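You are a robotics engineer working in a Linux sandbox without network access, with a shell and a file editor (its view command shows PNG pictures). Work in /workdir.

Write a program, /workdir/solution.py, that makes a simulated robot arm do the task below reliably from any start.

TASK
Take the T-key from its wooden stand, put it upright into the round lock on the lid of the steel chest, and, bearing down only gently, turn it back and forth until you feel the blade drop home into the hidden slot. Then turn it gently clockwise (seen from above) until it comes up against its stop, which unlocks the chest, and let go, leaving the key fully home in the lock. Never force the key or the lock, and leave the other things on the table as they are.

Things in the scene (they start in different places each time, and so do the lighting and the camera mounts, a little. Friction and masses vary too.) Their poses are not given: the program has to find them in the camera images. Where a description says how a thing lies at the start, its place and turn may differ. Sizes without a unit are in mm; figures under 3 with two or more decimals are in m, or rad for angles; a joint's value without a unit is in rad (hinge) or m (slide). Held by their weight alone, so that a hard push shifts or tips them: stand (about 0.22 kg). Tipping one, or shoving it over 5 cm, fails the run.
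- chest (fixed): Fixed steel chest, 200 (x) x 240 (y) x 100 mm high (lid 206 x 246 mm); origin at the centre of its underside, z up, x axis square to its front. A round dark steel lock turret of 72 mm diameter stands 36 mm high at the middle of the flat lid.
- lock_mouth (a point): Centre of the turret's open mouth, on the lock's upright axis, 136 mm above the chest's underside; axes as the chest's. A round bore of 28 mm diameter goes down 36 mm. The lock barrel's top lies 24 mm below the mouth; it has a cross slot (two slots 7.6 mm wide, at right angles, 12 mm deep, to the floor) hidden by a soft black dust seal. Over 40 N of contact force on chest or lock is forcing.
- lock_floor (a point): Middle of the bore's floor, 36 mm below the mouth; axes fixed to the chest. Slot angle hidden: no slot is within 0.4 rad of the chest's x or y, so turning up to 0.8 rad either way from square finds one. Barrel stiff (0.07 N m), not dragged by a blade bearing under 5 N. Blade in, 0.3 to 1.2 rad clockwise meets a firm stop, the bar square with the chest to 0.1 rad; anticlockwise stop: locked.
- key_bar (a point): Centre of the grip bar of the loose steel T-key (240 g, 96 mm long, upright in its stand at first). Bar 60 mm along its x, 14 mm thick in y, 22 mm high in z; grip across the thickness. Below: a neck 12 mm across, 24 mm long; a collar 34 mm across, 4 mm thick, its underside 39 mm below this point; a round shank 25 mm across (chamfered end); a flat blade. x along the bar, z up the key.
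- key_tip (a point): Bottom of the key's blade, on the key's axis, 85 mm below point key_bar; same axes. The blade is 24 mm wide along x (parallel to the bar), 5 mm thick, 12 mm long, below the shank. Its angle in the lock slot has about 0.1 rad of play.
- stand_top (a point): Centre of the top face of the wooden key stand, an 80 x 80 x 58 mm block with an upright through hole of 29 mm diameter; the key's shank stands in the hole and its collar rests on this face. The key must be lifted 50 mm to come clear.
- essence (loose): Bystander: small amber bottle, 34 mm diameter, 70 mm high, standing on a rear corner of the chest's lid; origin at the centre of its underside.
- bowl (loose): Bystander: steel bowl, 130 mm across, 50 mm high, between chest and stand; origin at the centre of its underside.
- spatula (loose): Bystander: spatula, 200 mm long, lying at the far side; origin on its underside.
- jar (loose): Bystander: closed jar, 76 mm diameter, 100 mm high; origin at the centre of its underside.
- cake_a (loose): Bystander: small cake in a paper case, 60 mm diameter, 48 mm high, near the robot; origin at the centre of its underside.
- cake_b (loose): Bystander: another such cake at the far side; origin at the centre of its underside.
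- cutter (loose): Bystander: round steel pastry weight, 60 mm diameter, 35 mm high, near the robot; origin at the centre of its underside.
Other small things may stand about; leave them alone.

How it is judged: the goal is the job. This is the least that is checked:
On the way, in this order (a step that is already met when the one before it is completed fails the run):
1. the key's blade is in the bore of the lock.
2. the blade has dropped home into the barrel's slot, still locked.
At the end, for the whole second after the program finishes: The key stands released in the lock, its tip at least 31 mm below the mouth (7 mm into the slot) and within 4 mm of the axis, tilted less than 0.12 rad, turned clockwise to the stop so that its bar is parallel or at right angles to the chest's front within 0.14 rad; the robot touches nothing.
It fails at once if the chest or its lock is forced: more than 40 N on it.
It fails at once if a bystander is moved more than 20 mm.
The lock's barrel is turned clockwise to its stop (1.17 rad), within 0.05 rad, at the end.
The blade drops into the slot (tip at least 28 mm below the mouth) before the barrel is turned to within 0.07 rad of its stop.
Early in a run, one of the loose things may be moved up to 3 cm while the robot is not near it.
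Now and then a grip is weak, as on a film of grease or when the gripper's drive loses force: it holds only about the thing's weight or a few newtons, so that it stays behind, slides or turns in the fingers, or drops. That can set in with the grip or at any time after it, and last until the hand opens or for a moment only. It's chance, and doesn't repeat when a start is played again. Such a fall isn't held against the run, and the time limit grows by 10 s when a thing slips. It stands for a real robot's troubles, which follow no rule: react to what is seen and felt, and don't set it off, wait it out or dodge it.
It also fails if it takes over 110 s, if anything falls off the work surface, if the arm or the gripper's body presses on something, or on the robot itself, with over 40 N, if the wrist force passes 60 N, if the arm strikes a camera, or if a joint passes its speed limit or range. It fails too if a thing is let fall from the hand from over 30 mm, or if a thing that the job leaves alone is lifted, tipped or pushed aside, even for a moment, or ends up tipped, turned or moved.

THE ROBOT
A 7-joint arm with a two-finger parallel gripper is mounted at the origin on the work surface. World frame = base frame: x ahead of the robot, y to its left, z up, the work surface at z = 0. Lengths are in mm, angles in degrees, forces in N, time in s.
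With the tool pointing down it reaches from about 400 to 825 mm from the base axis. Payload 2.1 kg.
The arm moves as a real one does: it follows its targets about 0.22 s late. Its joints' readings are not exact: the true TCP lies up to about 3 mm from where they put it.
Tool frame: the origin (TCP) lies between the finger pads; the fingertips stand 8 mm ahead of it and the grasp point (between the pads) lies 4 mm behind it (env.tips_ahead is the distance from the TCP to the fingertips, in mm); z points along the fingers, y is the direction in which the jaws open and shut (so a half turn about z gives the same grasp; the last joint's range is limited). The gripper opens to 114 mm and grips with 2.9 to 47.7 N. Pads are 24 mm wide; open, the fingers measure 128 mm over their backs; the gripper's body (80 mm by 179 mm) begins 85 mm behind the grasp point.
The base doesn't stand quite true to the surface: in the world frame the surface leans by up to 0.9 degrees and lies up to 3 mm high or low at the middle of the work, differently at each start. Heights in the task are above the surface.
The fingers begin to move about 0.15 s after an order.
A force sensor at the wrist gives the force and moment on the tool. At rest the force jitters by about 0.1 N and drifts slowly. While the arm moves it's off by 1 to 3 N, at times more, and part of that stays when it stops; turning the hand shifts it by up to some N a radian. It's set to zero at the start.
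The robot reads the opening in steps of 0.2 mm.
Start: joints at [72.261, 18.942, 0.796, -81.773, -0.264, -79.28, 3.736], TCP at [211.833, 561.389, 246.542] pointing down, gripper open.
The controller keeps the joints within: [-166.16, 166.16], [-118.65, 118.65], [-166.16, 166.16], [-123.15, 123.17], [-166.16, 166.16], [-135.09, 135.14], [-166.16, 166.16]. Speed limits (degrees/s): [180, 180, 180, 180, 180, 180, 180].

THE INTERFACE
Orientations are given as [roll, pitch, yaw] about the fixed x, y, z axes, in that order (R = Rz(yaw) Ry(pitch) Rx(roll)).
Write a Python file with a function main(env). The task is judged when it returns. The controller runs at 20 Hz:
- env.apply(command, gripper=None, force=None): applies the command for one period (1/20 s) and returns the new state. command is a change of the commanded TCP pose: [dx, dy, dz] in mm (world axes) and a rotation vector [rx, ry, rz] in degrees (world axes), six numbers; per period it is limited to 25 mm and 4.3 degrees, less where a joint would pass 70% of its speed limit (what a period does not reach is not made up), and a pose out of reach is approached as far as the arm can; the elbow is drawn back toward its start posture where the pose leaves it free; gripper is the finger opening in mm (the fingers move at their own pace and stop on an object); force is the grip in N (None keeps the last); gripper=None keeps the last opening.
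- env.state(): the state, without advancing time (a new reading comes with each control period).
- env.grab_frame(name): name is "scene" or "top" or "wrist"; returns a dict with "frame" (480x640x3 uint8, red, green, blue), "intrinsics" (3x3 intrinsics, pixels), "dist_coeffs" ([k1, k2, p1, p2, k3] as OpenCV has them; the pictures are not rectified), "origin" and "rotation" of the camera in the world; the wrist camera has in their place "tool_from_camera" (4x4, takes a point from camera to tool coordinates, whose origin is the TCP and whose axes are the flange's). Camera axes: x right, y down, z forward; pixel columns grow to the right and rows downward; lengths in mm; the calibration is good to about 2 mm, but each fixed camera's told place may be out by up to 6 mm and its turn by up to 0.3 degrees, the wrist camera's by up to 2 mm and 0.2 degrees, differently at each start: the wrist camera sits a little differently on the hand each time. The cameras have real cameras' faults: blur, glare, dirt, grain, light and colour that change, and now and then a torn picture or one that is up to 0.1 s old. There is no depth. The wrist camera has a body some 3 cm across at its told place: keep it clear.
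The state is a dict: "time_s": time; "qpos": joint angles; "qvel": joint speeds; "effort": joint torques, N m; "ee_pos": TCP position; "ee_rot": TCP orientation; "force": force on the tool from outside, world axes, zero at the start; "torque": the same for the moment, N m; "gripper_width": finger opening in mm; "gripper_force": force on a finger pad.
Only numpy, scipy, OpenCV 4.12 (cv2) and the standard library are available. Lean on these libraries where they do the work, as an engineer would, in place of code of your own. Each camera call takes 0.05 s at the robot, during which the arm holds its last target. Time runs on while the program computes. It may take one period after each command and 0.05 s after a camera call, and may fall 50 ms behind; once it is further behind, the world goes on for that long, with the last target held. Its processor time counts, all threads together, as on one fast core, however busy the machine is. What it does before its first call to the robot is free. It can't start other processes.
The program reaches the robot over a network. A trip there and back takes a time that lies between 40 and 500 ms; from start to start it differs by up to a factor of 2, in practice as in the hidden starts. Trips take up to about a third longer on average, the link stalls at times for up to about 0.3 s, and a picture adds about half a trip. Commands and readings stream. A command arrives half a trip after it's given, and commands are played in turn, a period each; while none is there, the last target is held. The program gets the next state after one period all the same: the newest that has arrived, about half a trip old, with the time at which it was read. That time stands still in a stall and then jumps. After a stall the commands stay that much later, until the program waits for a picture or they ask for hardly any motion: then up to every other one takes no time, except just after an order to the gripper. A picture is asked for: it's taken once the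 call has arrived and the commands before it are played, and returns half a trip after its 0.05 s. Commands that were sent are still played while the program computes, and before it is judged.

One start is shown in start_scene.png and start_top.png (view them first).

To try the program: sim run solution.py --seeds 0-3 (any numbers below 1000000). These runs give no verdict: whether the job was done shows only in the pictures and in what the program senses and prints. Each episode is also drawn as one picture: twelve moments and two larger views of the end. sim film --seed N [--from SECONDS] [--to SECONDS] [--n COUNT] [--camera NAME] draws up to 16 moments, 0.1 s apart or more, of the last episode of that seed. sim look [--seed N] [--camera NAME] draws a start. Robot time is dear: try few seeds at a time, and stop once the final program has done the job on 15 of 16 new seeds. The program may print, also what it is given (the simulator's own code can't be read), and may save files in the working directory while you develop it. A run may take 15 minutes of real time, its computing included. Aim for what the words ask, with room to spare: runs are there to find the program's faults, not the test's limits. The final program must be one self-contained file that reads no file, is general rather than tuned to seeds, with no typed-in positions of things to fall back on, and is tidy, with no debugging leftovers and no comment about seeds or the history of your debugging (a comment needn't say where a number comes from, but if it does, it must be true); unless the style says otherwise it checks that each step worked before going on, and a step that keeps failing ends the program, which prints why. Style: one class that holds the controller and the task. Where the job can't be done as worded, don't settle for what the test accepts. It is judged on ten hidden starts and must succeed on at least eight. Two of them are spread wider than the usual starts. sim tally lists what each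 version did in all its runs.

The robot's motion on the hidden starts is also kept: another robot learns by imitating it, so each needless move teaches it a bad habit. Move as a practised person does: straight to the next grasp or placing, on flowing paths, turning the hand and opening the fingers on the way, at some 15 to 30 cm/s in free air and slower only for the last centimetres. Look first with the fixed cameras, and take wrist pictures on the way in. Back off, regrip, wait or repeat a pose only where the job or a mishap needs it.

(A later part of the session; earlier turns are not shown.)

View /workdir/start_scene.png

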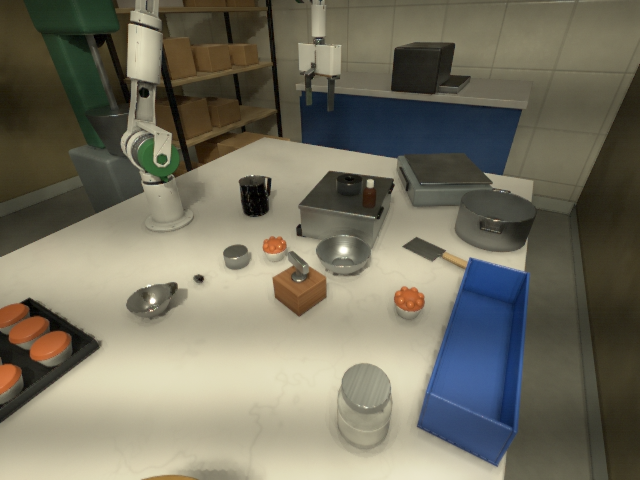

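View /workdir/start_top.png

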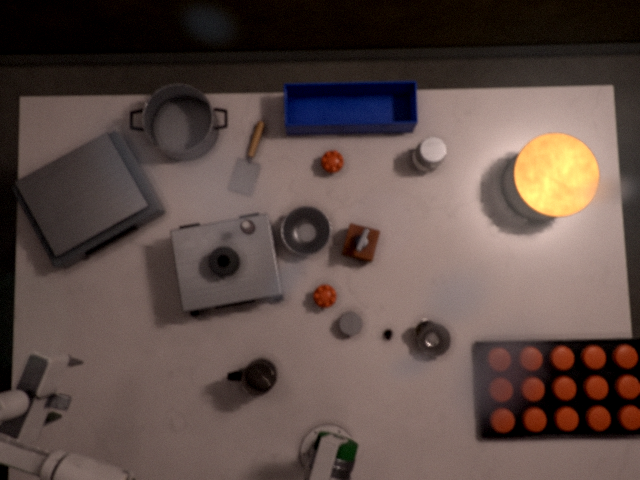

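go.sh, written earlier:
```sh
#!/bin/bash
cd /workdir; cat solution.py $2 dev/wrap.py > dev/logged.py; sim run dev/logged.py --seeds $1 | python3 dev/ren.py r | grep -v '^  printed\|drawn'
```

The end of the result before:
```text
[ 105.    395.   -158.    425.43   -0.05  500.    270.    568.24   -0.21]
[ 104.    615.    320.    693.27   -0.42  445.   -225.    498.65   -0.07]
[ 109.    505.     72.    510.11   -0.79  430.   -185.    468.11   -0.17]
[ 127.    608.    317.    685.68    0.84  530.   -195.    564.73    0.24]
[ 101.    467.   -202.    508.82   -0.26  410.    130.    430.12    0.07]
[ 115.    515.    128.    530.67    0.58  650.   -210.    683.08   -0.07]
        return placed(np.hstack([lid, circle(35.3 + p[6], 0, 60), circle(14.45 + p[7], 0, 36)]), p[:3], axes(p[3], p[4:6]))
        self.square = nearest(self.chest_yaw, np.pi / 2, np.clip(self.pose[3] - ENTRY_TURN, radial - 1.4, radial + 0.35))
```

```bash
cd /workdir && cat -n solution.py
```

```bash
cd /workdir && cat dev/go.sh; cat dev/summ.py; sim tally | tail -40
```

```text
     1	"""Take the T-key from its stand, feel it into the chest's lock and turn it to the stop.
     2	
     3	The top camera finds the key and the chest roughly; one wrist picture on the way in to each
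     4	measures it. The key is set down on the barrel and the fingers are eased by a millimetre, so
     5	that it bears with just its own weight while they turn it. When the blade drops into the slot,
     6	the wrist feels the barrel's drag; turning clockwise, it then feels the stop.
     7	
     8	Lengths are in mm, angles in rad, forces in N and moments in N m.
     9	"""
    10	import functools
    11	
    12	import cv2
    13	import numpy as np
    14	from scipy.spatial.transform import Rotation
    15	
    16	DT = 0.05
    17	START_TCP = (211.833, 561.389, 246.542)     # the pose that the first command is added to
    18	
    19	# The things' sizes.
    20	STAND_TOP = 58.0
    21	BAR_HEIGHT = 97.0           # centre of the bar while the key is in its stand
    22	BAR_TO_TIP = 85.0
    23	BAR_THICKNESS = 14.0
    24	LID_TOP = 100.0
    25	MOUTH = 136.0
    26	BARREL_DEPTH = 24.0         # from the mouth to the top of the barrel
    27	PAD_WIDTH = 24.0
    28	
    29	# The way of working.
    30	WORK_AREA = ((200.0, -620.0), (950.0, 620.0))
    31	TRAVEL_SPEED = 280.0
    32	TURN_RATE = 1.2
    33	CARRY_HEIGHT = 188.0        # lowest point of hand or key in transit: clears the bottle on the lid
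    34	GRASP_DEPTH = 12.0          # TCP below the bar's centre: the pads still cover the bar after the drop
    35	OPENING = 40.0
    36	WIDE_OPENING = 70.0
    37	GUIDE_OPENING = 15.0        # the pads turn the bar but leave the key free to sink
    38	FIRM_GRIP = 35.0
    39	LIGHT_GRIP = 5.0            # gives way long before the lock is forced
    40	ENTRY_TURN = 0.15           # anticlockwise from square, where there is no slot
    41	SEARCH_END = 1.38           # past the last place where there can be one, short of the anticlockwise stop
    42	TURN_END = -0.38            # beyond the clockwise stop, with all the play
    43	BITE_MOMENT = 0.045         # between the blade's rubbing on the barrel and the barrel's own drag
    44	STOP_MOMENT = 0.1           # above the barrel's drag
    45	JAM_MOMENT = 0.2            # never turn on against this
    46	TRIES = 4
    47	
    48	
    49	def turned(xy, angle):
    50	    """Points (..., 2) turned anticlockwise about the origin."""
    51	    xy, c, s = np.asarray(xy, float), np.cos(angle), np.sin(angle)
    52	    return np.stack([c * xy[..., 0] - s * xy[..., 1], s * xy[..., 0] + c * xy[..., 1]], -1)
    53	
    54	
    55	def nearest(angle, period, to):
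    56	    """The angle, shifted by whole periods to lie nearest to another."""
    57	    return angle + period * np.round((to - angle) / period)
    58	
    59	
    60	def at(xy, z):
    61	    """Points (..., 2) put at a height."""
    62	    xy = np.asarray(xy, float)
    63	    return np.concatenate([xy, np.full(xy.shape[:-1] + (1,), z)], -1)
    64	
    65	
    66	def grid(low, high, step):
    67	    """Regular grid of points (rows, columns, 2)."""
    68	    ranges = zip(*(np.broadcast_to(value, 2) for value in (low, high, step)))
    69	    return np.stack(np.meshgrid(*(np.arange(a, b + 1e-6, d) for a, b, d in ranges)), -1)
    70	
    71	
    72	def axes(yaw, lean=(0.0, 0.0)):
    73	    """Rotation matrix of an upright thing on a slightly leaning surface."""
    74	    return cv2.Rodrigues(np.array([*lean, 0.0]))[0] @ cv2.Rodrigues(np.array([0.0, 0.0, yaw]))[0]
    75	
    76	
    77	def project(view, points):
    78	    """Pixels of world points (..., 3)."""
    79	    local = (points - view["origin"]) @ view["axes"]
    80	    flat = local[..., :2] / local[..., 2:]
    81	    r2 = (flat * flat).sum(-1, keepdims=True)
    82	    k1, k2, _, _, k3 = view["dist_coeffs"]
    83	    matrix = np.asarray(view["intrinsics"])
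    84	    return flat * (1 + r2 * (k1 + r2 * (k2 + r2 * k3))) * np.diag(matrix)[:2] + matrix[:2, 2]
    85	
    86	
    87	def sample(image, pixels):
    88	    """Image values at sub-pixel places (..., 2)."""
    89	    places = np.asarray(pixels, np.float32).reshape(-1, pixels.shape[-2], 2)
    90	    values = cv2.remap(image, places, None, cv2.INTER_LINEAR, borderMode=cv2.BORDER_REPLICATE)
    91	    return values.reshape(pixels.shape[:-1] + image.shape[2:])
    92	
    93	
    94	def redness(view):
    95	    """Tells wood from steel and from the table, whatever the brightness."""
    96	    log = cv2.log(view["frame"].astype(np.float32) + 8)
    97	    return cv2.transform(log, np.array([[1.0, -0.5, -0.5]]))
    98	
    99	
   100	def brightness(view):
   101	    """Smoothed logarithmic grey level."""
   102	    grey = cv2.cvtColor(view["frame"], cv2.COLOR_RGB2GRAY).astype(np.float32)
   103	    return cv2.GaussianBlur(cv2.log(grey + 8), (0, 0), 0.8)
   104	
   105	
   106	def slopes(grey, half):
   107	    """Gradient vectors with their length levelled off below 1; a gradient of size half gives 0.5."""
   108	    dx, dy = (cv2.Sobel(grey, -1, *order, scale=1 / 8) for order in ((1, 0), (0, 1)))
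   109	    size = cv2.magnitude(dx, dy) + half
   110	    return cv2.merge([dx / size, dy / size])
   111	
   112	
   113	# An edge model is an array (2, n, 3): points on the edges, and the edges' directions there.
   114	
   115	def segment(start, end, count):
   116	    along = np.subtract(end, start, dtype=float)
   117	    return np.stack([np.linspace(start, end, count), np.tile(along / np.linalg.norm(along), (count, 1))])
   118	
   119	
   120	def circle(radius, z, count):
   121	    spokes = turned((1, 0), np.linspace(0, 2 * np.pi, count, endpoint=False))
   122	    return np.stack([at(radius * spokes, z), at(turned(spokes, np.pi / 2), 0)])
   123	
   124	
   125	def rectangle(half_x, half_y, z, count):
   126	    """The four sides, anticlockwise, without the corners."""
   127	    corners = at([(half_x, -half_y), (half_x, half_y), (-half_x, half_y), (-half_x, -half_y)], z)
   128	    return np.hstack([segment(a + 0.08 * (b - a), b - 0.08 * (b - a), count)
   129	                      for a, b in zip(corners, np.roll(corners, -1, 0))])
   130	
   131	
   132	def silhouette(rim, eye, bottom):
   133	    """An upright prism's outline: where a side faces the eye, its bottom edge replaces the rim."""
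   134	    outline = rim.copy()
   135	    outline[0, ((eye - rim[0]) * np.cross(rim[1], (0, 0, 1))).sum(-1) > 0, 2] = bottom
   136	    return outline
   137	
   138	
   139	def placed(edges, origin, rotation):
   140	    edges = edges @ rotation.T
   141	    edges[0] += origin
   142	    return edges
   143	
   144	
   145	def in_picture(view, edges):
   146	    """Pixels of an edge model's points, and the unit normals there."""
   147	    pixels = project(view, edges[0])
   148	    along = project(view, edges[0] + edges[1]) - pixels
   149	    return pixels, turned(along / np.linalg.norm(along, axis=-1, keepdims=True), np.pi / 2)
   150	
   151	
   152	def fit_edges(view, image, model, guess, spread, reaches):
   153	    """Move model(parameters) onto the image's edges, sought within ever fewer pixels (reaches).
   154	
   155	    guess and spread are the parameters' prior. Returns the parameters and which points fit.
   156	    """
   157	    image = cv2.GaussianBlur(np.asarray(image, np.float32), (0, 0), 0.6)
   158	    guess, spread = np.array(guess, float), np.array(spread, float)
   159	    params = guess.copy()
   160	    for reach in reaches:
   161	        pixels, normals = in_picture(view, model(params))
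   162	        offsets = np.arange(-reach - 1, reach + 1.01, 0.5)
   163	        across = pixels[:, None] + normals[:, None] * offsets[:, None]
   164	        along = turned(normals, np.pi / 2)[:, None]
   165	        profile = np.atleast_3d(sum(sample(image, across + k * along) for k in (-1, 0, 1)) / 3)
   166	        slope, offsets = np.linalg.norm(profile[:, 2:] - profile[:, :-2], axis=-1), offsets[1:-1]
   167	        best = 1 + (slope * np.exp(-0.5 * (offsets / reach) ** 2))[:, 1:-1].argmax(1)
   168	        left, peak, right = (slope[np.arange(len(best)), best + k] for k in (-1, 0, 1))
   169	        found = offsets[best] + np.clip(0.25 * (left - right) / np.minimum(left - 2 * peak + right, -1e-3), -0.5, 0.5)
   170	        trust = peak / (peak + 4) * (peak >= 0.9 * np.maximum(left, right))
   171	        jacobian = np.stack([((project(view, model(params + nudge)[0]) - pixels) * normals).sum(-1) * 100
   172	                             for nudge in np.diag(spread) / 100], -1)
   173	        step = np.zeros(len(params))
   174	        for scale in np.maximum(reach / np.arange(1, 6), 0.35):
   175	            weight = 2 * trust / (1 + ((found - jacobian @ step) / scale) ** 2) ** 2
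   176	            step = np.linalg.solve(jacobian.T @ (weight[:, None] * jacobian) + np.eye(len(params)),
   177	                                   jacobian.T @ (weight * found) - (params - guess) / spread)
   178	        params += step * spread
   179	    return params, (abs(found - jacobian @ step) < 0.8) & (trust > 0.4)
   180	
   181	
   182	def spots(view, image, z, inner, outer, count):
   183	    """Places in the work area where a ring (radii inner) is brightest against a wider one, and by how much."""
   184	    places = grid(*WORK_AREA, 5)
   185	    radius = np.linalg.norm(grid(-70, 70, 5), axis=-1)
   186	    inside, outside = ((radius >= low) & (radius < high) for low, high in (inner, outer))
   187	    kernel = (inside / inside.sum() - outside / outside.sum()).astype(np.float32)
   188	    contrast = cv2.filter2D(sample(image, project(view, at(places, z))), -1, kernel)
   189	    peaks = contrast == cv2.dilate(contrast, np.ones((13, 13)))
   190	    order = np.argsort(-contrast[peaks])[:count]
   191	    return places[peaks][order], contrast[peaks][order]
   192	
   193	
   194	@functools.cache
   195	def stand_template(yaw):
   196	    """The stand's top from above in 3 mm cells: a wooden square with a steel middle."""
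   197	    cells = grid(-54, 54, 3)
   198	    square = np.clip((41.5 - abs(turned(cells, -yaw)).max(-1)) / 3, 0, 1)
   199	    return (square * np.clip((np.linalg.norm(cells, axis=-1) - 14) / 10, 0, 1)).astype(np.float32)
   200	
   201	
   202	def match_stand(view, red, near, reach):
   203	    """Best match for the stand near a place: score, centre, yaw."""
   204	    plan = sample(red, project(view, at(near + grid(-54 - reach, 54 + reach, 3), STAND_TOP)))
   205	    matches = []
   206	    for yaw in np.radians(np.arange(0, 90, 10)):
   207	        _, score, _, cell = cv2.minMaxLoc(cv2.matchTemplate(plan, stand_template(yaw), cv2.TM_CCOEFF_NORMED))
   208	        matches.append((score, near + 3.0 * np.array(cell) - reach, yaw))
   209	    return max(matches, key=lambda match: match[0])
   210	
   211	
   212	def match_bar(view, red, centre):
   213	    """Yaw of the steel bar over the stand, and how clearly its ends stand out from the wood."""
   214	    yaws = np.radians(np.arange(-90, 90, 3))
   215	    centres = centre + grid(-3, 3, 3).reshape(-1, 1, 1, 2)
   216	
   217	    def strip(side):
   218	        line = turned(np.c_[np.r_[-28:-15:3, 16:29:3], np.full(10, side)], yaws[:, None])
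   219	        return sample(red, project(view, at(centres + line, BAR_HEIGHT + 4))).mean(-1)
   220	
   221	    contrast = (strip(12) + strip(-12) - strip(3) - strip(-3)).max(0) / 2
   222	    return yaws[contrast.argmax()], contrast.max()
   223	
   224	
   225	def find_stands(view):
   226	    """Rough places and bar yaws of what looks from above like the key in its stand, likeliest first."""
   227	    red = cv2.GaussianBlur(redness(view), (0, 0), 0.8)
   228	    matches = []
   229	    for place, wood in zip(*spots(view, red, STAND_TOP, (20, 40), (55, 70), 30)):
   230	        if wood > 0.08:
   231	            score, centre, _ = match_stand(view, red, place, 18)
   232	            yaw, steel = match_bar(view, red, centre)
   233	            matches.append((score * min(steel / (0.7 * wood), 1) * min(wood / 0.15, 1), centre, yaw))
   234	    matches.sort(key=lambda match: -match[0])
   235	    return [(centre, yaw) for score, centre, yaw in matches[:2] if score > 0.42]
   236	
   237	
   238	def find_chest(view):
   239	    """Rough place and yaw of the chest from above (a dark disc amid the lid's edges), or None."""
   240	    grey = brightness(view)
   241	    yaws = np.radians(np.arange(-90, 90, 2))
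   242	    matches = []
   243	    for centre, darkness in zip(*spots(view, -grey, MOUTH - 6, (0, 33), (44, 62), 20)):
   244	        plan = sample(grey, project(view, at(centre + grid(-180, 180, 3), LID_TOP)))
   245	        slope = slopes(plan, 0.02)
   246	        score = 0
   247	        for quarter, (out, half) in enumerate([(103, 123), (123, 103)]):
   248	            angle = yaws[:, None, None, None] + quarter * np.pi / 2
   249	            sides = np.arange(-9, 10, 3)[:, None, None] + np.array([[out], [-out]])
   250	            points = np.stack(np.broadcast_arrays(sides, np.linspace(-0.85, 0.85, 14) * half), -1)
   251	            local = abs(turned(sample(slope, turned(points, angle) / 3 + 60), -angle))
   252	            score = score + (local[..., 0] - 2 * local[..., 1]).mean((-1, -2)).max(-1) / 2
   253	        matches.append((score.max() * min(darkness / 0.3, 1), centre, yaws[score.argmax()]))
   254	    score, centre, yaw = max(matches, key=lambda match: match[0])
   255	    return (centre, yaw) if score > 0.17 else None
   256	
   257	
   258	def measure_mount(view):
   259	    """The wrist camera's true shift on the hand, from the open hand's outline; view is in tool axes."""
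   260	    hand = np.hstack([segment((12, side * 62.24, -6.2), (12, side * 65.83, -83), 30) for side in (1, -1)]
   261	                     + [segment((-12, side * 58.8, -55), (-12, side * 58.8, -67), 8) for side in (1, -1)]
   262	                     + [segment((40, -26, -129.43), (40, 14, -129.43), 20)])
   263	    shift, fits = fit_edges(view, view["frame"], lambda p: placed(hand, -p, np.eye(3)),
   264	                            np.zeros(3), np.full(3, 0.8), (5, 2, 1.5))
   265	    return shift if fits.mean() > 0.6 else None
   266	
   267	
   268	def measure_key(view, near):
   269	    """Centre and yaw of the bar of the key in its stand from a wrist picture, or None."""
   270	    red = redness(view)
   271	    smooth = cv2.GaussianBlur(red, (0, 0), 1)
   272	    score, centre, stand_yaw = match_stand(view, smooth, near, 48)
   273	    yaw, contrast = match_bar(view, smooth, centre)
   274	    if score < 0.5 or contrast < 0.08:
   275	        return None
   276	    eye = view["origin"] - at(centre, 0)
   277	    stand = silhouette(rectangle(39.7, 39.7, STAND_TOP, 16), eye @ axes(stand_yaw), 0)     # its edges are rounded
   278	    collar = circle(17, STAND_TOP + 2, 48)
   279	    bar = np.hstack([segment((26, 7, 106), (-26, 7, 106), 16), segment((-26, -7, 106), (26, -7, 106), 16)])
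   280	    key = np.hstack([collar[:, abs(collar[0, :, 1]) > 10], silhouette(bar, eye @ axes(yaw), 88)])
< truncated lines 281-447 >
...camera sits on the hand."""
   448	        chest = None
   449	        for _ in range(TRIES):
   450	            view = self.fixed_view("top")
   451	            self.stands, chest = self.stands or find_stands(view), chest or find_chest(view)
   452	            if self.stands and chest:
   453	                break
   454	        else:
   455	            raise RuntimeError("the top camera does not show the " + ("chest" if self.stands else "key"))
   456	        self.mouth, self.chest_yaw = at(chest[0], MOUTH), chest[1]
   457	        for _ in range(2):
   458	            shift = measure_mount(self.tool_view())
   459	            if shift is not None:
   460	                self.mount_shift = shift
   461	                break
   462	
   463	    def look_at_key(self):
   464	        """Bring the wrist camera over the stand; returns the centre and yaw of the key's bar."""
   465	        for place, yaw in self.stands:
   466	            for offset in ((62, 0), (50, 15), (75, -20)):       # further viewpoints get past glare and dirt
   467	                self.glide(([*(place - turned(offset, yaw)), CARRY_HEIGHT + 8, yaw], TRAVEL_SPEED),
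   468	                           blend=0.8, opening=OPENING)
   469	                found = measure_key(self.wrist_views()[0], place)
   470	                if found:
   471	                    bar, yaw = found[0], nearest(found[1], np.pi, yaw)
   472	                    self.stands = [(bar[:2], yaw)]
   473	                    return bar, yaw
   474	        raise RuntimeError("the key is not to be seen upright in its stand")
   475	
   476	    def look_at_lock(self):
   477	        """Measure the lock, and the key in the hand, from the viewing pose."""
   478	        for attempt in range(TRIES):
   479	            if attempt:
   480	                self.glide((self.viewing_pose() + (0, 0, 10 * attempt, 0), 100))
   481	            view, in_tool = self.wrist_views()
   482	            found = measure_lock(view, self.mouth[:2], self.chest_yaw)
   483	            if found:
   484	                self.mouth, self.chest_yaw = found
   485	                self.square = nearest(self.chest_yaw, np.pi / 2, self.square)
   486	                slide = measure_slide(in_tool, self.bar_x, self.bar_z)
   487	                if slide:
   488	                    print(f"the key has slid {slide:.0f} mm in the fingers")
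   489	                    self.bar_z += slide
   490	                return
   491	        raise RuntimeError("the wrist camera does not show the lock")
   492	
   493	    # Places at the lock
   494	
   495	    def lock_pose(self, depth, turn=ENTRY_TURN, aside=0.0):
   496	        """The pose with the key's tip on the lock's axis (or aside along the bar), at a depth below the mouth."""
   497	        yaw = self.square + turn
   498	        height = self.mouth[2] - depth + self.bar_z + BAR_TO_TIP
   499	        return np.r_[self.mouth[:2] + turned((aside - self.bar_x, 0), yaw), height, yaw]
   500	
   501	    def viewing_pose(self):
   502	        """Short of the lock, so that the camera looks straight down on it, past the key."""
   503	        return self.lock_pose(MOUTH - CARRY_HEIGHT, aside=-45)
   504	
   505	    def tip_depth(self):
   506	        return self.mouth[2] - (self.state["ee_pos"][2] - self.bar_z - BAR_TO_TIP)
   507	
   508	    # The job
   509	
   510	    def grasp(self):
   511	        """Grip the key in its stand; returns whether it is held."""
   512	        bar, yaw = self.look_at_key()
   513	        pose = np.r_[bar - (0, 0, GRASP_DEPTH), yaw]
   514	        self.glide((pose + (0, 0, 40, 0), 200), (pose, 100), blend=0.5)
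   515	        if not self.close_on_bar(FIRM_GRIP):
   516	            return False
   517	        hand = self.measured_pose()
   518	        self.bar_x, self.bar_z = turned(bar[:2] - hand[:2], -hand[3])[0], hand[2] - bar[2]
   519	        return True
   520	
   521	    def carry(self):
   522	        """Draw the key straight out and take it to the lock; returns whether it is still held."""
   523	        # Of the four square yaws, the nearest that leaves the last joint room for the search.
   524	        radial = np.arctan2(self.mouth[1], self.mouth[0])
   525	        self.square = nearest(self.chest_yaw, np.pi / 2, np.clip(self.pose[3] - ENTRY_TURN, radial - 1.4, radial + 0.35))
   526	        start, goal = self.pose, self.viewing_pose()
   527	        climb = start + (goal - start) * 60 / np.linalg.norm((goal - start)[:2])
   528	        climb[2] = goal[2]
   529	        poses = self.path([(start + (0, 0, 45, 0), 100), (start + (0, 0, 90, 0), 200),
   530	                           (climb, TRAVEL_SPEED), (goal, TRAVEL_SPEED)], blend=0.8)
   531	        in_stand = poses[:, 2] < start[2] + 25
   532	        if self.follow(poses[in_stand], lambda: self.state["gripper_force"] < FIRM_GRIP / 2):
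   533	            self.glide((start, 50), blend=0.3, grip=LIGHT_GRIP)     # a weak grip: put the key back
   534	            return False
   535	        return not self.follow(poses[~in_stand], self.key_lost)
   536	
   537	    def fetch_key(self):
   538	        """Bring the key from its stand to the lock, gripping anew if it stays behind."""
   539	        for _ in range(TRIES):
   540	            if self.grasp() and self.carry():
   541	                return
   542	            if np.linalg.norm(self.state["ee_pos"][:2] - self.stands[0][0]) > 50:
   543	                raise RuntimeError("the key fell from the fingers on the way, and a lying key cannot be taken up")
   544	            print("the grip did not hold")
   545	            self.open_hand()
   546	        raise RuntimeError("the key does not stay in the fingers")
   547	
   548	    def bearing(self):
   549	        """By how much the upward force on the hand has just risen."""
   550	        return self.recent("force", 2)[2] - self.recent("force", 10, ago=6)[2]
   551	
   552	    def landed(self, force):
   553	        return self.bearing() > force or self.key_lost()
   554	
   555	    def lower_key(self):
   556	        """Lower the key into the bore until it lands, creeping the last millimetres."""
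   557	        def landed():
   558	            return self.landed(1.2 if self.tip_depth() > BARREL_DEPTH - 6 else 4.0)
   559	
   560	        legs = [(-42, 150), (-12, 70), (BARREL_DEPTH - 4.5, 30), (BARREL_DEPTH + 6, 3)]
   561	        poses = self.path([(self.lock_pose(depth), speed) for depth, speed in legs], blend=0.4)
   562	        clear = poses[:, 2] > self.lock_pose(-3)[2]
   563	        if not self.follow(poses[clear], self.key_lost):
   564	            self.follow(poses[~clear], landed, grip=LIGHT_GRIP)
   565	
   566	    def stop_lowering(self, **gripper):
   567	        """Take back what the commands have run ahead of the hand."""
   568	        self.step([*self.pose[:2], self.state["ee_pos"][2], self.pose[3]], **gripper)
   569	
   570	    def retake_in_lock(self):
   571	        """Take the bar afresh where the key stands in the bore, perhaps leaning or turned."""
   572	        print("taking the key afresh in the lock")
   573	        self.stop_lowering()
   574	        self.open_hand(WIDE_OPENING)
   575	        self.bar_x, self.bar_z = 0.0, -GRASP_DEPTH
   576	        pose = self.lock_pose(BARREL_DEPTH)
   577	        if self.glide(([*pose[:2], *self.pose[2:]], 60), (pose, 20), blend=0.3, until=lambda: self.bearing() > 5):
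   578	            self.glide((self.lock_pose(-25), 100), blend=0.2)
   579	            raise RuntimeError("something is in the fingers' way at the lock")
   580	        if not self.close_on_bar(2 * LIGHT_GRIP):
   581	            raise RuntimeError("the key has fallen beside the lock")
   582	
   583	    def feel_for_bore(self, hanging):
   584	        """The key has landed at the height of the rim: hop along the bar until it sinks in or meets the bore's wall.
   585	
   586	        The fingers keep it on the axis across the bar, but it may have swung or slid in their plane.
   587	        hanging is the force that was read while it touched nothing.
   588	        """
   589	        def walled():
   590	            force = self.recent("force") - hanging
   591	            return self.key_lost() or (np.linalg.norm(force[:2]) > 3 and force[2] < 2)
   592	
   593	        print("the key landed early")
   594	        self.stop_lowering()
   595	        self.hold(0.3)
   596	        start = self.pose
   597	        push = turned((self.recent("force", 6) - hanging)[:2], -start[3])[0]    # inwards, if a corner is on the rim
   598	        for aside in np.copysign(3.5, push) * np.array([1, 2, 3, 4, 5, -1, -2, -3]):
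   599	            clear = self.pose[2] + 4
   600	            self.glide((self.pose + (0, 0, 7, 0), 40), blend=0.2, grip=FIRM_GRIP)
   601	            self.hold(1.5, lambda: self.state["ee_pos"][2] > clear)
   602	            place = start[:2] + turned((aside, 0), start[3])
   603	            self.glide(([*place, *self.pose[2:]], 12), ([*place, start[2] - 20, start[3]], 7),
   604	                       blend=0.2, until=lambda: walled() or self.landed(2.5))
   605	            self.stop_lowering()
   606	            if walled():
   607	                return
   608	            if self.pose[2] < start[2] - 13:
   609	                self.glide((self.pose - (0, 0, 12, 0), 8), blend=0.2, until=lambda: self.landed(4.0), grip=LIGHT_GRIP)
   610	                return
   611	        raise RuntimeError("the key does not go into the bore")
   612	
   613	    def insert(self):
   614	        """Stand the key on the barrel, with its shank in the bore and its bar well between the pads."""
   615	        self.look_at_lock()
   616	        hanging = self.recent("force", 5)
   617	        self.lower_key()
   618	        if self.tip_depth() < 6 and not self.key_lost():
   619	            self.feel_for_bore(hanging)
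   620	        self.bar_z = -GRASP_DEPTH
   621	        off = self.measured_pose() - self.lock_pose(BARREL_DEPTH)
   622	        if self.key_lost() or np.linalg.norm(off[:2]) > 5 or not -9 < off[2] < 6:
   623	            self.retake_in_lock()
   624	
   625	    def ease_fingers(self):
   626	        """Let the key bear on the barrel with just its own weight."""
   627	        self.stop_lowering(opening=GUIDE_OPENING, grip=LIGHT_GRIP)
   628	        if not self.hold(2.0, lambda: self.state["gripper_width"] > GUIDE_OPENING - 0.5):
   629	            raise RuntimeError("the fingers do not ease")
   630	        self.free_moment = self.recent("torque", 12)[2]
   631	
   632	    def twist(self, end, rate, felt):
   633	        """Turn the key towards end at rate(turn); returns whether felt(resisting moment) came true on the way."""
   634	        sense = np.sign(self.square + end - self.pose[3])
   635	        regrips = 0
   636	        while (left := sense * (self.square + end - self.pose[3])) > 0:
   637	            turn = self.pose[3] - self.square
   638	            self.turn_rate = sense * min(max(sense * self.turn_rate, 0) + 2.5 * DT, rate(turn), 0.1 + 4 * left)
   639	            pose = self.lock_pose(BARREL_DEPTH, turn + self.turn_rate * DT)
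   640	            pose[:2] = self.pose[:2] + np.clip(pose[:2] - self.pose[:2], -0.25, 0.25)
   641	            # The height gives way to the hand's, so that the pads do not press the key down.
   642	            pose[2] = np.clip(0.9 * self.pose[2] + 0.1 * self.state["ee_pos"][2], pose[2] - 6, pose[2] + 6)
   643	            self.step(pose)
   644	            load = self.recent("torque")[2] - self.free_moment
   645	            if abs(load) < 0.02:
   646	                self.free_moment += 0.05 * load
   647	            if felt(-sense * load):
   648	                return True
   649	            if self.state["gripper_width"] > GUIDE_OPENING + 3.5:
   650	                regrips += 1
   651	                if regrips == TRIES:
   652	                    raise RuntimeError("the key keeps turning in the fingers")
   653	                self.renew_hold(-np.sign(load), LIGHT_GRIP + regrips)
   654	        return False
   655	
   656	    def renew_hold(self, sense, grip):
   657	        """The bar has prised the fingers apart: open them, turn back to the bar and close in again."""
   658	        print("the fingers gave way")
   659	        lag = (self.state["gripper_width"] - BAR_THICKNESS) / PAD_WIDTH
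   660	        self.glide(([*self.pose[:3], self.measured_pose()[3] - sense * lag], 40), blend=0.3, opening=OPENING)
   661	        self.open_hand()
   662	        self.hold(2.0, lambda: self.state["gripper_width"] < GUIDE_OPENING + 0.5, opening=GUIDE_OPENING, grip=grip)
   663	        self.turn_rate = 0.0
   664	
   665	    def feel_for_slot(self, rate):
   666	        """Turn forth and back; returns whether the blade has dropped in and taken hold of the barrel."""
   667	        return any(self.twist(end, lambda _: rate, lambda moment: moment > BITE_MOMENT) for end in (SEARCH_END, 0.0))
   668	
   669	    def turn_to_stop(self):
   670	        """Turn clockwise, slowing as the key comes square; returns whether it met the stop there."""
   671	        def near_square():
   672	            return self.measured_pose()[3] - self.square < 0
   673	
   674	        def stopped(moment):
   675	            rise = self.recent("torque")[2] - self.recent("torque", 10, ago=5)[2]
   676	            return moment > JAM_MOMENT or (near_square() and moment > STOP_MOMENT and rise > 0.035)
   677	
   678	        return self.twist(TURN_END, lambda turn: np.clip(0.16 + 2 * turn, 0.16, 0.7), stopped) and near_square()
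   679	
   680	    def unlock(self):
   681	        """Find the slot and turn to the stop, searching more slowly each time if that fails."""
   682	        for rate in (0.5, 0.35, 0.25):
   683	            if self.feel_for_slot(rate) and self.turn_to_stop():
   684	                return
   685	            print("the blade has not gone home yet")
   686	        raise RuntimeError("the key does not find the slot and the stop")
   687	
   688	    def let_go(self):
   689	        """Take the strain off, within the blade's play, so that the key does not spring back; then withdraw."""
   690	        self.glide(([*self.pose[:3], self.square - 0.03], 40), blend=0.3)
   691	        self.hold(1.0, lambda: self.recent("torque", 2)[2] - self.free_moment < STOP_MOMENT)
   692	        self.open_hand()
   693	        self.glide((self.pose + (0, 0, 60, 0), 150), blend=0.5)
   694	
   695	    def run(self):
   696	        self.survey()
   697	        self.fetch_key()
   698	        self.insert()
   699	        self.ease_fingers()
   700	        self.unlock()
   701	        self.let_go()
   702	
   703	
   704	def main(env):
   705	    try:
   706	        KeyTask(env).run()
   707	    except RuntimeError as reason:
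   708	        print("Stopped:", reason)
   709	    else:
   710	        print("Done: the key is home and turned to its stop.")
```

```text
#!/bin/bash
cd /workdir; cat solution.py $2 dev/wrap.py > dev/logged.py; sim run dev/logged.py --seeds $1 | python3 dev/ren.py r | grep -v '^  printed\|drawn'
import sys,pickle,time; sys.path.insert(0,'.')
import solution as S
from solution import *
np.set_printoptions(suppress=True,linewidth=200,precision=2)
def views(f,st,shift):
    m=np.asarray(f['tool_from_camera']); t=dict(f,origin=m[:3,3]+shift,axes=m[:3,:3]); H=Rotation.from_euler('xyz',st['ee_rot'],degrees=True).as_matrix()
    return dict(f,origin=st['ee_pos']+H@t['origin'],axes=H@t['axes']),t
def final(v,mouth,sq):
    col=circle(17,-37,40); col=col[:,abs(col[0,:,1])>11]
    E=np.hstack([segment((-29.6,-4,9.6),(-29.6,4,9.6),8),segment((30,-4,-9),(30,4,-9),8),segment((-24,-7,9),(24,-7,9),12),segment((-24,7,-7),(24,7,-7),12),col])
    G=slopes(brightness(v),.06); best=(-9,)
    for dz in np.arange(-4,16,1.):
        for a in np.arange(-.2,.21,.02):
            Ep=placed(E,mouth+(0,0,49+dz),axes(sq+a)); n=in_picture(v,Ep)[1]; o=at(grid(-2.5,2.5,.5).reshape(-1,1,2),0)
            g=sample(G,project(v,Ep[0]+o)); sc=(abs((g*n).sum(-1))-.5*abs((g*turned(n,np.pi/2)).sum(-1))).mean(-1)
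            if sc.max()>best[0]: best=(sc.max(),36-dz,a,*o[sc.argmax(),0,:2])
    return np.array(best)
ims=[]
for s in sys.argv[1:]:
    d=pickle.load(open(f'data/r{s}.pkl','rb')); L=d['log']; T=d['task']; sh=T['mount_shift']
    W=[(f,st) for n,f,st in d['pics'] if n=='wrist']
    tg=lambda *t:[l for l in L if l['tag'] in t]
    k=measure_key(views(*W[1],sh)[0],(T['stand'] if 'stand' in T else T['stands'][0][0])); g=tg('close_on_bar')[-1]; bz=g['ee_pos'][2]-k[0][2]
    lo=tg('lower_key'); 
    if not lo or not tg('twist'): print(s,'incomplete'); continue
    hang=np.median([l['force'][2] for l in lo[-60:-20]]); zc=lo[-1]['ee_pos'][2]
    i=L.index(lo[-1]) if False else max(j for j,l in enumerate(L) if l['tag']=='lower_key')
    pk=max(l['force'][2] for l in L[i-3:i+20])-hang; tw=tg('twist','let_go')
    tz=np.array([l['torque'][2] for l in tw])-T['free_moment']; fz=np.array([l['force'][2] for l in tw])
    v=views(*W[-1],sh)[0]; fin=final(v,T['mouth'],T['square']); th=np.radians([l['ee_rot'][2] for l in tw])-T['square']
    print(s,'bar z %.1f mouth %.1f contact depth %.1f hang %.1f land %.1f N | Tz %.2f %.2f Fz %.1f %.1f | max turn %.2f | end score %.2f depth %.0f yaw %.2f xy %.1f %.1f | t %.1f'%(k[0][2],T['mouth'][2],T['mouth'][2]-(zc-bz-85),hang,pk,tz.min(),tz.max(),fz.min(),fz.max(),th.max(),*fin,tg('let_go')[-1]['time_s'] if tg('let_go') else 0))
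    Z=lambda im:cv2.resize((255*(im/255.)**.7).astype(np.uint8)[:,:,::-1],None,fx=1.8,fy=1.8,interpolation=cv2.INTER_CUBIC)
    ims.append(np.vstack([Z(W[1][0]['frame'][140:250,260:390]),Z(W[2][0]['frame'][150:350,260:390]),Z(W[-1][0]['frame'][180:310,260:390])]))
ims+=[ims[0]*0]*(-len(ims)%8 if len(ims)>8 else 0)
cv2.imwrite('pics/w.png',np.vstack([np.hstack(ims[i:i+8]) for i in range(0,len(ims),8)]))
versions 1-9: 81 runs
version 10, dev/logged.py: 1 runs, on seeds 20; peak wrist force 5 N, highest fall 1 mm, largest shift of a thing to be left alone 2 mm
version 11, dev/logged.py: 1 runs, on seeds 21; peak wrist force 6 N, highest fall 3 mm, largest shift of a thing to be left alone 0 mm
version 12, dev/logged.py: 1 runs, on seeds 22; peak wrist force 9 N, highest fall 1 mm, largest shift of a thing to be left alone 1 mm
version 13, dev/logged.py: 1 runs, on seeds 23; peak wrist force 1 N, highest fall 0 mm, largest shift of a thing to be left alone 0 mm
version 14, dev/logged.py: 1 runs, on seeds 23; peak wrist force 10 N, highest fall 26 mm, largest shift of a thing to be left alone 1 mm
version 15, dev/logged.py: 2 runs, on seeds 23-24; peak wrist force 34 N, highest fall 21 mm, largest shift of a thing to be left alone 2 mm
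version 16, dev/logged.py: 2 runs, on seeds 10,22; peak wrist force 9 N, highest fall 3 mm, largest shift of a thing to be left alone 3 mm
version 17, dev/logged.py: 3 runs, on seeds 23-25; peak wrist force 11 N, highest fall 21 mm, largest shift of a thing to be left alone 2 mm
version 18, dev/logged.py: 1 runs, on seeds 26; peak wrist force 8 N, highest fall 3 mm, largest shift of a thing to be left alone 2 mm
version 19, dev/logged.py: 1 runs, on seeds 24; peak wrist force 10 N, highest fall 25 mm, largest shift of a thing to be left alone 2 mm
version 20, dev/logged.py: 1 runs, on seeds 25; peak wrist force 7 N, highest fall 4 mm, largest shift of a thing to be left alone 2 mm
version 21, dev/logged.py: 1 runs, on seeds 10; peak wrist force 9 N, highest fall 2 mm, largest shift of a thing to be left alone 3 mm
The program as it stands hasn't run.
```

```bash
cd /workdir && sed -n 279,448p solution.py; awk 'length>120{print FILENAME": "FNR}' solution.py
```

```text
    bar = np.hstack([segment((26, 7, 106), (-26, 7, 106), 16), segment((-26, -7, 106), (26, -7, 106), 16)])
    key = np.hstack([collar[:, abs(collar[0, :, 1]) > 10], silhouette(bar, eye @ axes(yaw), 88)])

    def model(p):
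        return np.hstack([placed(key, p[:3], axes(p[3])), placed(stand, p[:3] + at(p[5:], 0), axes(p[4]))])

    p, fits = fit_edges(view, 120 * red, model, [*centre, 0, yaw, stand_yaw, 0, 0], [5, 5, 4, 0.1, 0.1, 1, 1],
                        (6, 4, 2, 1.5))
    if fits[:-64].mean() < 0.45 or fits[-64:].mean() < 0.5:
        return None
    return p[:3] + (0, 0, BAR_HEIGHT), p[3]


def measure_lock(view, near, yaw):
    """The lock's mouth and the chest's yaw from a wrist picture, or None."""
    grey = brightness(view)
    places = (near + grid(-24, 24, 1.5)).reshape(-1, 2)
    spokes = circle(1, 0, 32)[0, :, :2]

    def ring(radius):
        return sample(grey, project(view, at(places[:, None] + radius * spokes, MOUTH)))

    score = sum(np.clip(ring(radius + 2) - ring(radius - 2), -0.15, 0.15).mean(-1) for radius in (14.5, 35.3))

    # Rounded edges make the lid and the turret look a little smaller, and the bore wider, than they are.
    lid = rectangle(100.9, 120.9, LID_TOP - MOUTH, 24)

    def model(p):
        return placed(np.hstack([lid, circle(35.3 + p[6], 0, 60), circle(14.45 + p[7], 0, 36)]), p[:3], axes(p[3], p[4:6]))

    p, fits = fit_edges(view, view["frame"], model, [*places[score.argmax()], MOUTH, yaw, 0, 0, 0, 0],
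                        [3, 3, 4, 0.05, 0.008, 0.008, 0.2, 0.2], (7, 4, 2, 1.5))
    if fits[:96].mean() < 0.35 or fits[96:].mean() < 0.55:
        return None
    return p[:3], p[3]


def measure_slide(view, bar_x, bar_z):
    """How far the key has slid down from where it should be in the hand; view is in tool axes."""
    outline = np.hstack([segment((-29, -4, -9), (-29, 4, -9), 10),      # far end of the bar
                         segment((30, -1, 9), (30, 4, 9), 4),           # near end of the bar
                         circle(16.8, 37, 48)[:, 38:43]])               # collar
    expected = placed(outline, (bar_x, 0, bar_z), np.eye(3))
    normals = in_picture(view, expected)[1]
    slides = np.arange(-5, 30, 0.5)
    slope = sample(slopes(brightness(view), 0.06), project(view, expected[0] + slides[:, None, None] * (0, 0, 1)))
    score = (abs((slope * normals).sum(-1)) - 0.5 * abs((slope * turned(normals, np.pi / 2)).sum(-1))).mean(-1)
    return slides[score.argmax()] if score.max() > max(score[abs(slides) < 3].max() + 0.08, 0.3) else 0.0


class KeyTask:
    """Drives the arm through the job. A pose is [x, y, z, yaw] of the TCP, with the fingers pointing down."""

    def __init__(self, env):
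        self.env = env
        self.state = env.state()
        self.history = [self.state]
        self.pose = np.r_[START_TCP, self.measured_pose()[3]]       # as commanded
        self.mount_shift = np.zeros(3)      # of the wrist camera, in tool axes
        self.stands = []                    # (place, yaw) of the key in its stand, likeliest first
        self.mouth = self.chest_yaw = None
        self.square = None                  # the hand's yaw, square with the chest, from which turns are counted
        self.bar_x = self.bar_z = 0.0       # centre of the bar in the hand, in tool axes
        self.turn_rate = 0.0                # of the key in the lock
        self.free_moment = 0.0              # what the wrist reads about the upright while nothing resists

    # Moving and sensing

    def measured_pose(self):
        return np.r_[self.state["ee_pos"], np.radians(self.state["ee_rot"][2])]

    def step(self, pose=None, opening=None, grip=None):
        """Command a pose for one period."""
        pose = self.pose if pose is None else np.array(pose, float)
        change = pose - self.pose
        self.state = self.env.apply([*change[:3], 0, 0, np.degrees(change[3])], gripper=opening, force=grip)
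        self.history.append(self.state)
        self.pose = pose

    def hold(self, seconds, until=None, **gripper):
        """Stand still; returns whether until() came true first."""
        return self.follow([self.pose] * round(seconds / DT), until, **gripper)

    def follow(self, poses, until=None, **gripper):
        """Play poses, with an order to the gripper at the first; returns whether until() cut them short."""
        for pose in poses:
            self.step(pose, **gripper)
            gripper = {}
            if until and until():
                return True
        return False

    def path(self, legs, blend):
        """Poses through legs (pose, speed) on arcs about the base, with the corners rounded over blend seconds."""
        def polar(pose):
            return np.array([np.hypot(pose[0], pose[1]), np.arctan2(pose[1], pose[0]), pose[2], pose[3]])

        times, knots = [0.0], [polar(self.pose)]
        for pose, speed in legs:
            knots.append(polar(pose))
            change = knots[-1] - knots[-2]
            length = np.linalg.norm(change[:3] * (1, (knots[-1][0] + knots[-2][0]) / 2, 1))
            times.append(times[-1] + max(length / speed, abs(change[3]) / TURN_RATE, 1e-3))
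        window = np.hanning(round(blend / DT) + 3)[1:-1]
        clock = np.arange(DT - blend, times[-1] + blend + DT, DT)
        radius, bearing, z, yaw = (np.convolve(np.interp(clock, times, track), window / window.sum(), "valid")
                                   for track in np.transpose(knots))
        return np.c_[radius * np.cos(bearing), radius * np.sin(bearing), z, yaw]

    def glide(self, *legs, blend=0.6, until=None, **gripper):
        return self.follow(self.path(legs, blend), until, **gripper)

    def recent(self, name, count=3, ago=0):
        """Median of the last readings, or of those some periods ago."""
        return np.median([state[name] for state in self.history[-count - ago:][:count]], axis=0)

    def key_lost(self):
        return self.state["gripper_width"] < BAR_THICKNESS - 3

    def close_on_bar(self, grip):
        """Close the fingers; returns whether they have the bar across its thickness."""
        def closed():
            return self.key_lost() or (self.state["gripper_force"] > 0.5
                                       and self.state["gripper_width"] < BAR_THICKNESS + 0.8)

        if not self.hold(2.0, closed, opening=0, grip=grip):
            return False
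        self.hold(0.4, lambda: self.state["gripper_force"] > 0.8 * grip)
        return not self.key_lost()

    def open_hand(self, opening=OPENING):
        if not self.hold(2.0, lambda: self.state["gripper_width"] > 0.6 * opening, opening=opening, grip=LIGHT_GRIP):
            raise RuntimeError("the fingers do not open")

    # Looking

    def fixed_view(self, name):
        view = self.env.grab_frame(name)
        return dict(view, axes=Rotation.from_euler("xyz", view["rotation"], degrees=True).as_matrix())

    def still(self):
        """Whether the arm has arrived and has stayed put for a moment."""
        last = self.history[-5:]
        return (last[-1]["time_s"] - last[0]["time_s"] > 0.12
                and np.ptp([state["ee_pos"] for state in last], axis=0).max() < 0.7
                and np.linalg.norm(self.state["ee_pos"] - self.pose[:3]) < 2.5)

    def tool_view(self):
        """A wrist picture, as a view in tool axes."""
        view = self.env.grab_frame("wrist")
        self.state = self.env.state()
        mount = np.asarray(view["tool_from_camera"])
        return dict(view, origin=mount[:3, 3] + self.mount_shift, axes=mount[:3, :3])

    def wrist_views(self):
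        """A wrist picture from a still hand, as a view in the world and as a view in tool axes."""
        for _ in range(TRIES):
            if not self.hold(2.0, self.still):      # the arm could not go where it was sent
                self.pose = self.measured_pose()
            before = self.state["ee_pos"]
            view = self.tool_view()
            if np.linalg.norm(self.state["ee_pos"] - before) < 1.5:
                break
        hand = Rotation.from_euler("xyz", self.state["ee_rot"], degrees=True).as_matrix()
        tcp = 0.3 * before + 0.7 * self.state["ee_pos"]     # the picture was taken between the two readings
        return dict(view, origin=tcp + hand @ view["origin"], axes=hand @ view["axes"]), view

    def survey(self):
        """Find the key and the chest from above, and see how the wrist camera sits on the hand."""
        chest = None
solution.py: 307
solution.py: 525
```

```bash
cd /workdir && python3 - <<'E'
import pickle,glob,numpy as np
np.set_printoptions(suppress=True,precision=2)
for f in sorted(glob.glob('data/r*.pkl')):
    d=pickle.load(open(f,'rb'))
    st=d['pics'][0][2]; l=d['log'][0] if d['log'] else st
    print(f, np.array(st['ee_pos'])-(211.833, 561.389, 246.542), np.array(st['ee_rot']), st['time_s'], np.array(l['ee_pos'])-(211.833, 561.389, 246.542))
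E
```

```text
data/r0.pkl [-3.36  0.76 -4.69] [-179.7     0.31   69.44] 0.225 [-3.36  0.79 -4.65]
data/r1.pkl [-3.52  2.56 -0.28] [-179.68   -0.17   69.46] 0.1667 [-3.71  2.64 -0.29]
data/r10.pkl [-2.95  0.65 -2.02] [-179.92    0.05   69.5 ] 0.2667 [-2.85  0.61 -2.02]
data/r11.pkl [-2.19  0.33 -4.67] [-179.71    0.3    69.38] 0.225 [-2.24  0.35 -4.65]
data/r12.pkl [-1.92  0.26 -4.59] [-179.73    0.29   69.42] 0.1583 [-2.23  0.34 -4.67]
data/r13.pkl [-2.3   2.27 -0.12] [-179.92   -0.19   69.5 ] 0.2333 [-2.21  2.24 -0.12]
data/r14.pkl [-0.27  1.48 -0.15] [-179.94   -0.19   69.37] 0.2833 [-0.39  1.52 -0.14]
data/r15.pkl [-2.31  2.3  -2.78] [-179.69    0.06   69.37] 0.2167 [-2.28  2.31 -2.76]
data/r16.pkl [-1.97  0.38 -4.51] [-179.95    0.29   69.46] 0.2083 [-1.92  0.38 -4.48]
data/r17.pkl [-2.47  2.22 -0.27] [-179.67   -0.18   69.39] 0.1833 [-2.47  2.23 -0.26]
data/r17a.pkl [-2.47  2.22 -0.27] [-179.67   -0.18   69.39] 0.1833 [-2.48  2.24 -0.26]
data/r18.pkl [-1.66  2.05 -2.77] [-179.69    0.06   69.38] 0.225 [-1.66  2.05 -2.78]
data/r19.pkl [-0.39  1.71 -2.63] [-179.94    0.04   69.37] 0.2833 [-0.36  1.7  -2.63]
data/r2.pkl [-1.65  2.05 -0.11] [-179.92   -0.2    69.45] 0.25 [-1.63  2.04 -0.11]
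data/r20.pkl [-0.4   1.5  -0.14] [-179.92   -0.19   69.4 ] 0.1917 [-0.27  1.42 -0.14]
data/r21.pkl [-3.84  2.53 -0.31] [-179.66   -0.15   69.48] 0.25 [-3.85  2.51 -0.3 ]
data/r22.pkl [-3.91  1.54 -0.29] [-179.68    0.02   69.49] 0.2167 [-3.96  1.56 -0.29]
data/r23.pkl [-1.88  2.11 -2.77] [-179.69    0.06   69.44] 0.1917 [-1.67  2.01 -2.76]
data/r24.pkl [-0.38  1.55 -0.13] [-179.93   -0.2    69.33] 0.2083 [-0.35  1.53 -0.13]
data/r25.pkl [-2.25  2.36 -2.64] [-179.93    0.05   69.5 ] 0.1917 [-2.21  2.36 -2.63]
data/r26.pkl [-1.51  1.83 -0.11] [-179.93   -0.17   69.45] 0.2083 [-1.52  1.85 -0.1 ]
data/r3.pkl [-0.31  1.51 -0.13] [-179.92   -0.2    69.39] 0.2083 [-0.32  1.5  -0.14]
data/r4.pkl [-3.64  2.75 -2.78] [-179.68    0.06   69.47] 0.275 [-3.68  2.77 -2.79]
data/r5.pkl [-4.09  1.01 -4.71] [-179.69    0.31   69.46] 0.1167 [-4.12  1.06 -4.66]
data/r6.pkl [-2.93  0.63 -2.01] [-179.93    0.05   69.5 ] 0.2333 [-2.88  0.61 -2.01]
data/r7.pkl [-2.42  0.4  -4.7 ] [-179.71    0.31   69.38] 0.225 [-2.33  0.39 -4.67]
data/r8.pkl [-2.7   0.53 -2.01] [-179.94    0.05   69.51] 0.2 [-2.75  0.55 -2.01]
data/r9.pkl [-4.2   0.95 -2.16] [-179.68    0.07   69.48] 0.1583 [-4.24  0.97 -2.17]
data/r923.pkl [-1.88  2.11 -2.77] [-179.69    0.06   69.44] 0.1917 [-1.68  2.02 -2.77]
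```

```bash
cd /workdir && python3 - <<'E'
s=open('solution.py').read()
a="""        return placed(np.hstack([lid, circle(35.3 + p[6], 0, 60), circle(14.45 + p[7], 0, 36)]), p[:3], axes(p[3], p[4:6]))
"""
b="""        edges = np.hstack([lid, circle(35.3 + p[6], 0, 60), circle(14.45 + p[7], 0, 36)])
        return placed(edges, p[:3], axes(p[3], p[4:6]))
"""
assert a in s; s=s.replace(a,b)
a="""        self.square = nearest(self.chest_yaw, np.pi / 2, np.clip(self.pose[3] - ENTRY_TURN, radial - 1.4, radial + 0.35))
"""
b="""        handy = np.clip(self.pose[3] - ENTRY_TURN, radial - 1.4, radial + 0.35)
        self.square = nearest(self.chest_yaw, np.pi / 2, handy)
"""
assert a in s; s=s.replace(a,b)
open('solution.py','w').write(s)
E
awk 'length>120{print FILENAME": "FNR}' solution.py; python3 -m pyflakes solution.py; dev/go.sh 105,104,109,127,101,115; python3 dev/summ.py 105 104 109 127 101 115
```

```text
seed 105: ran (33.55 s, 0.42 s of it while the program computed)
  peaks (forces smoothed over 0.04 s; joint_speed as a share of its limit): {'wrist_N': 5.43, 'joint_speed': 0.22}
    the grip did not hold
    DONE
seed 104: ran (27.62 s, 0.2 s of it while the program computed)
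  peaks (forces smoothed over 0.04 s; joint_speed as a share of its limit): {'wrist_N': 6.3, 'joint_speed': 0.23}
    DONE
seed 109: ran (24.2 s, 0.25 s of it while the program computed)
  peaks (forces smoothed over 0.04 s; joint_speed as a share of its limit): {'wrist_N': 6.94, 'joint_speed': 0.4}
    DONE
seed 127: ran (27.52 s, 0.42 s of it while the program computed)
  peaks (forces smoothed over 0.04 s; joint_speed as a share of its limit): {'wrist_N': 6.74, 'joint_speed': 0.22}
    DONE
seed 101: ran (26.62 s, 0.27 s of it while the program computed)
  peaks (forces smoothed over 0.04 s; joint_speed as a share of its limit): {'wrist_N': 4.07, 'joint_speed': 0.23}
    DONE
seed 115: ran (25.63 s, 0.19 s of it while the program computed)
  peaks (forces smoothed over 0.04 s; joint_speed as a share of its limit): {'wrist_N': 5.26, 'joint_speed': 0.21}
    DONE
6 run
105 bar z 102.5 mouth 138.1 contact depth 22.2 hang -2.3 land 7.7 N | Tz -0.06 0.23 Fz -1.8 3.0 | max turn 1.36 | end score 0.56 depth 39 yaw -0.02 xy -1.5 0.0 | t 30.9
104 bar z 96.9 mouth 134.4 contact depth 24.8 hang -2.1 land 8.5 N | Tz -0.08 0.22 Fz -1.0 4.0 | max turn 1.32 | end score 0.49 depth 40 yaw -0.04 xy -2.5 0.5 | t 25.0
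109 bar z 99.2 mouth 138.6 contact depth 20.9 hang -1.9 land 8.9 N | Tz -0.08 0.24 Fz -0.8 4.2 | max turn 1.22 | end score 0.56 depth 35 yaw 0.02 xy -2.0 1.5 | t 21.7
127 bar z 96.1 mouth 135.4 contact depth 24.9 hang -2.8 land 3.9 N | Tz -0.09 0.20 Fz -2.3 1.2 | max turn 1.36 | end score 0.60 depth 40 yaw -0.00 xy -1.0 -1.0 | t 24.9
101 bar z 95.3 mouth 133.1 contact depth 25.1 hang -2.4 land 5.3 N | Tz -0.09 0.23 Fz -0.5 4.3 | max turn 1.18 | end score 0.57 depth 38 yaw -0.06 xy -2.5 0.5 | t 24.3
115 bar z 94.1 mouth 134.7 contact depth 25.3 hang -2.0 land 4.9 N | Tz -0.09 0.22 Fz -2.9 3.5 | max turn 1.05 | end score 0.61 depth 38 yaw -0.00 xy -0.5 0.0 | t 23.1
```

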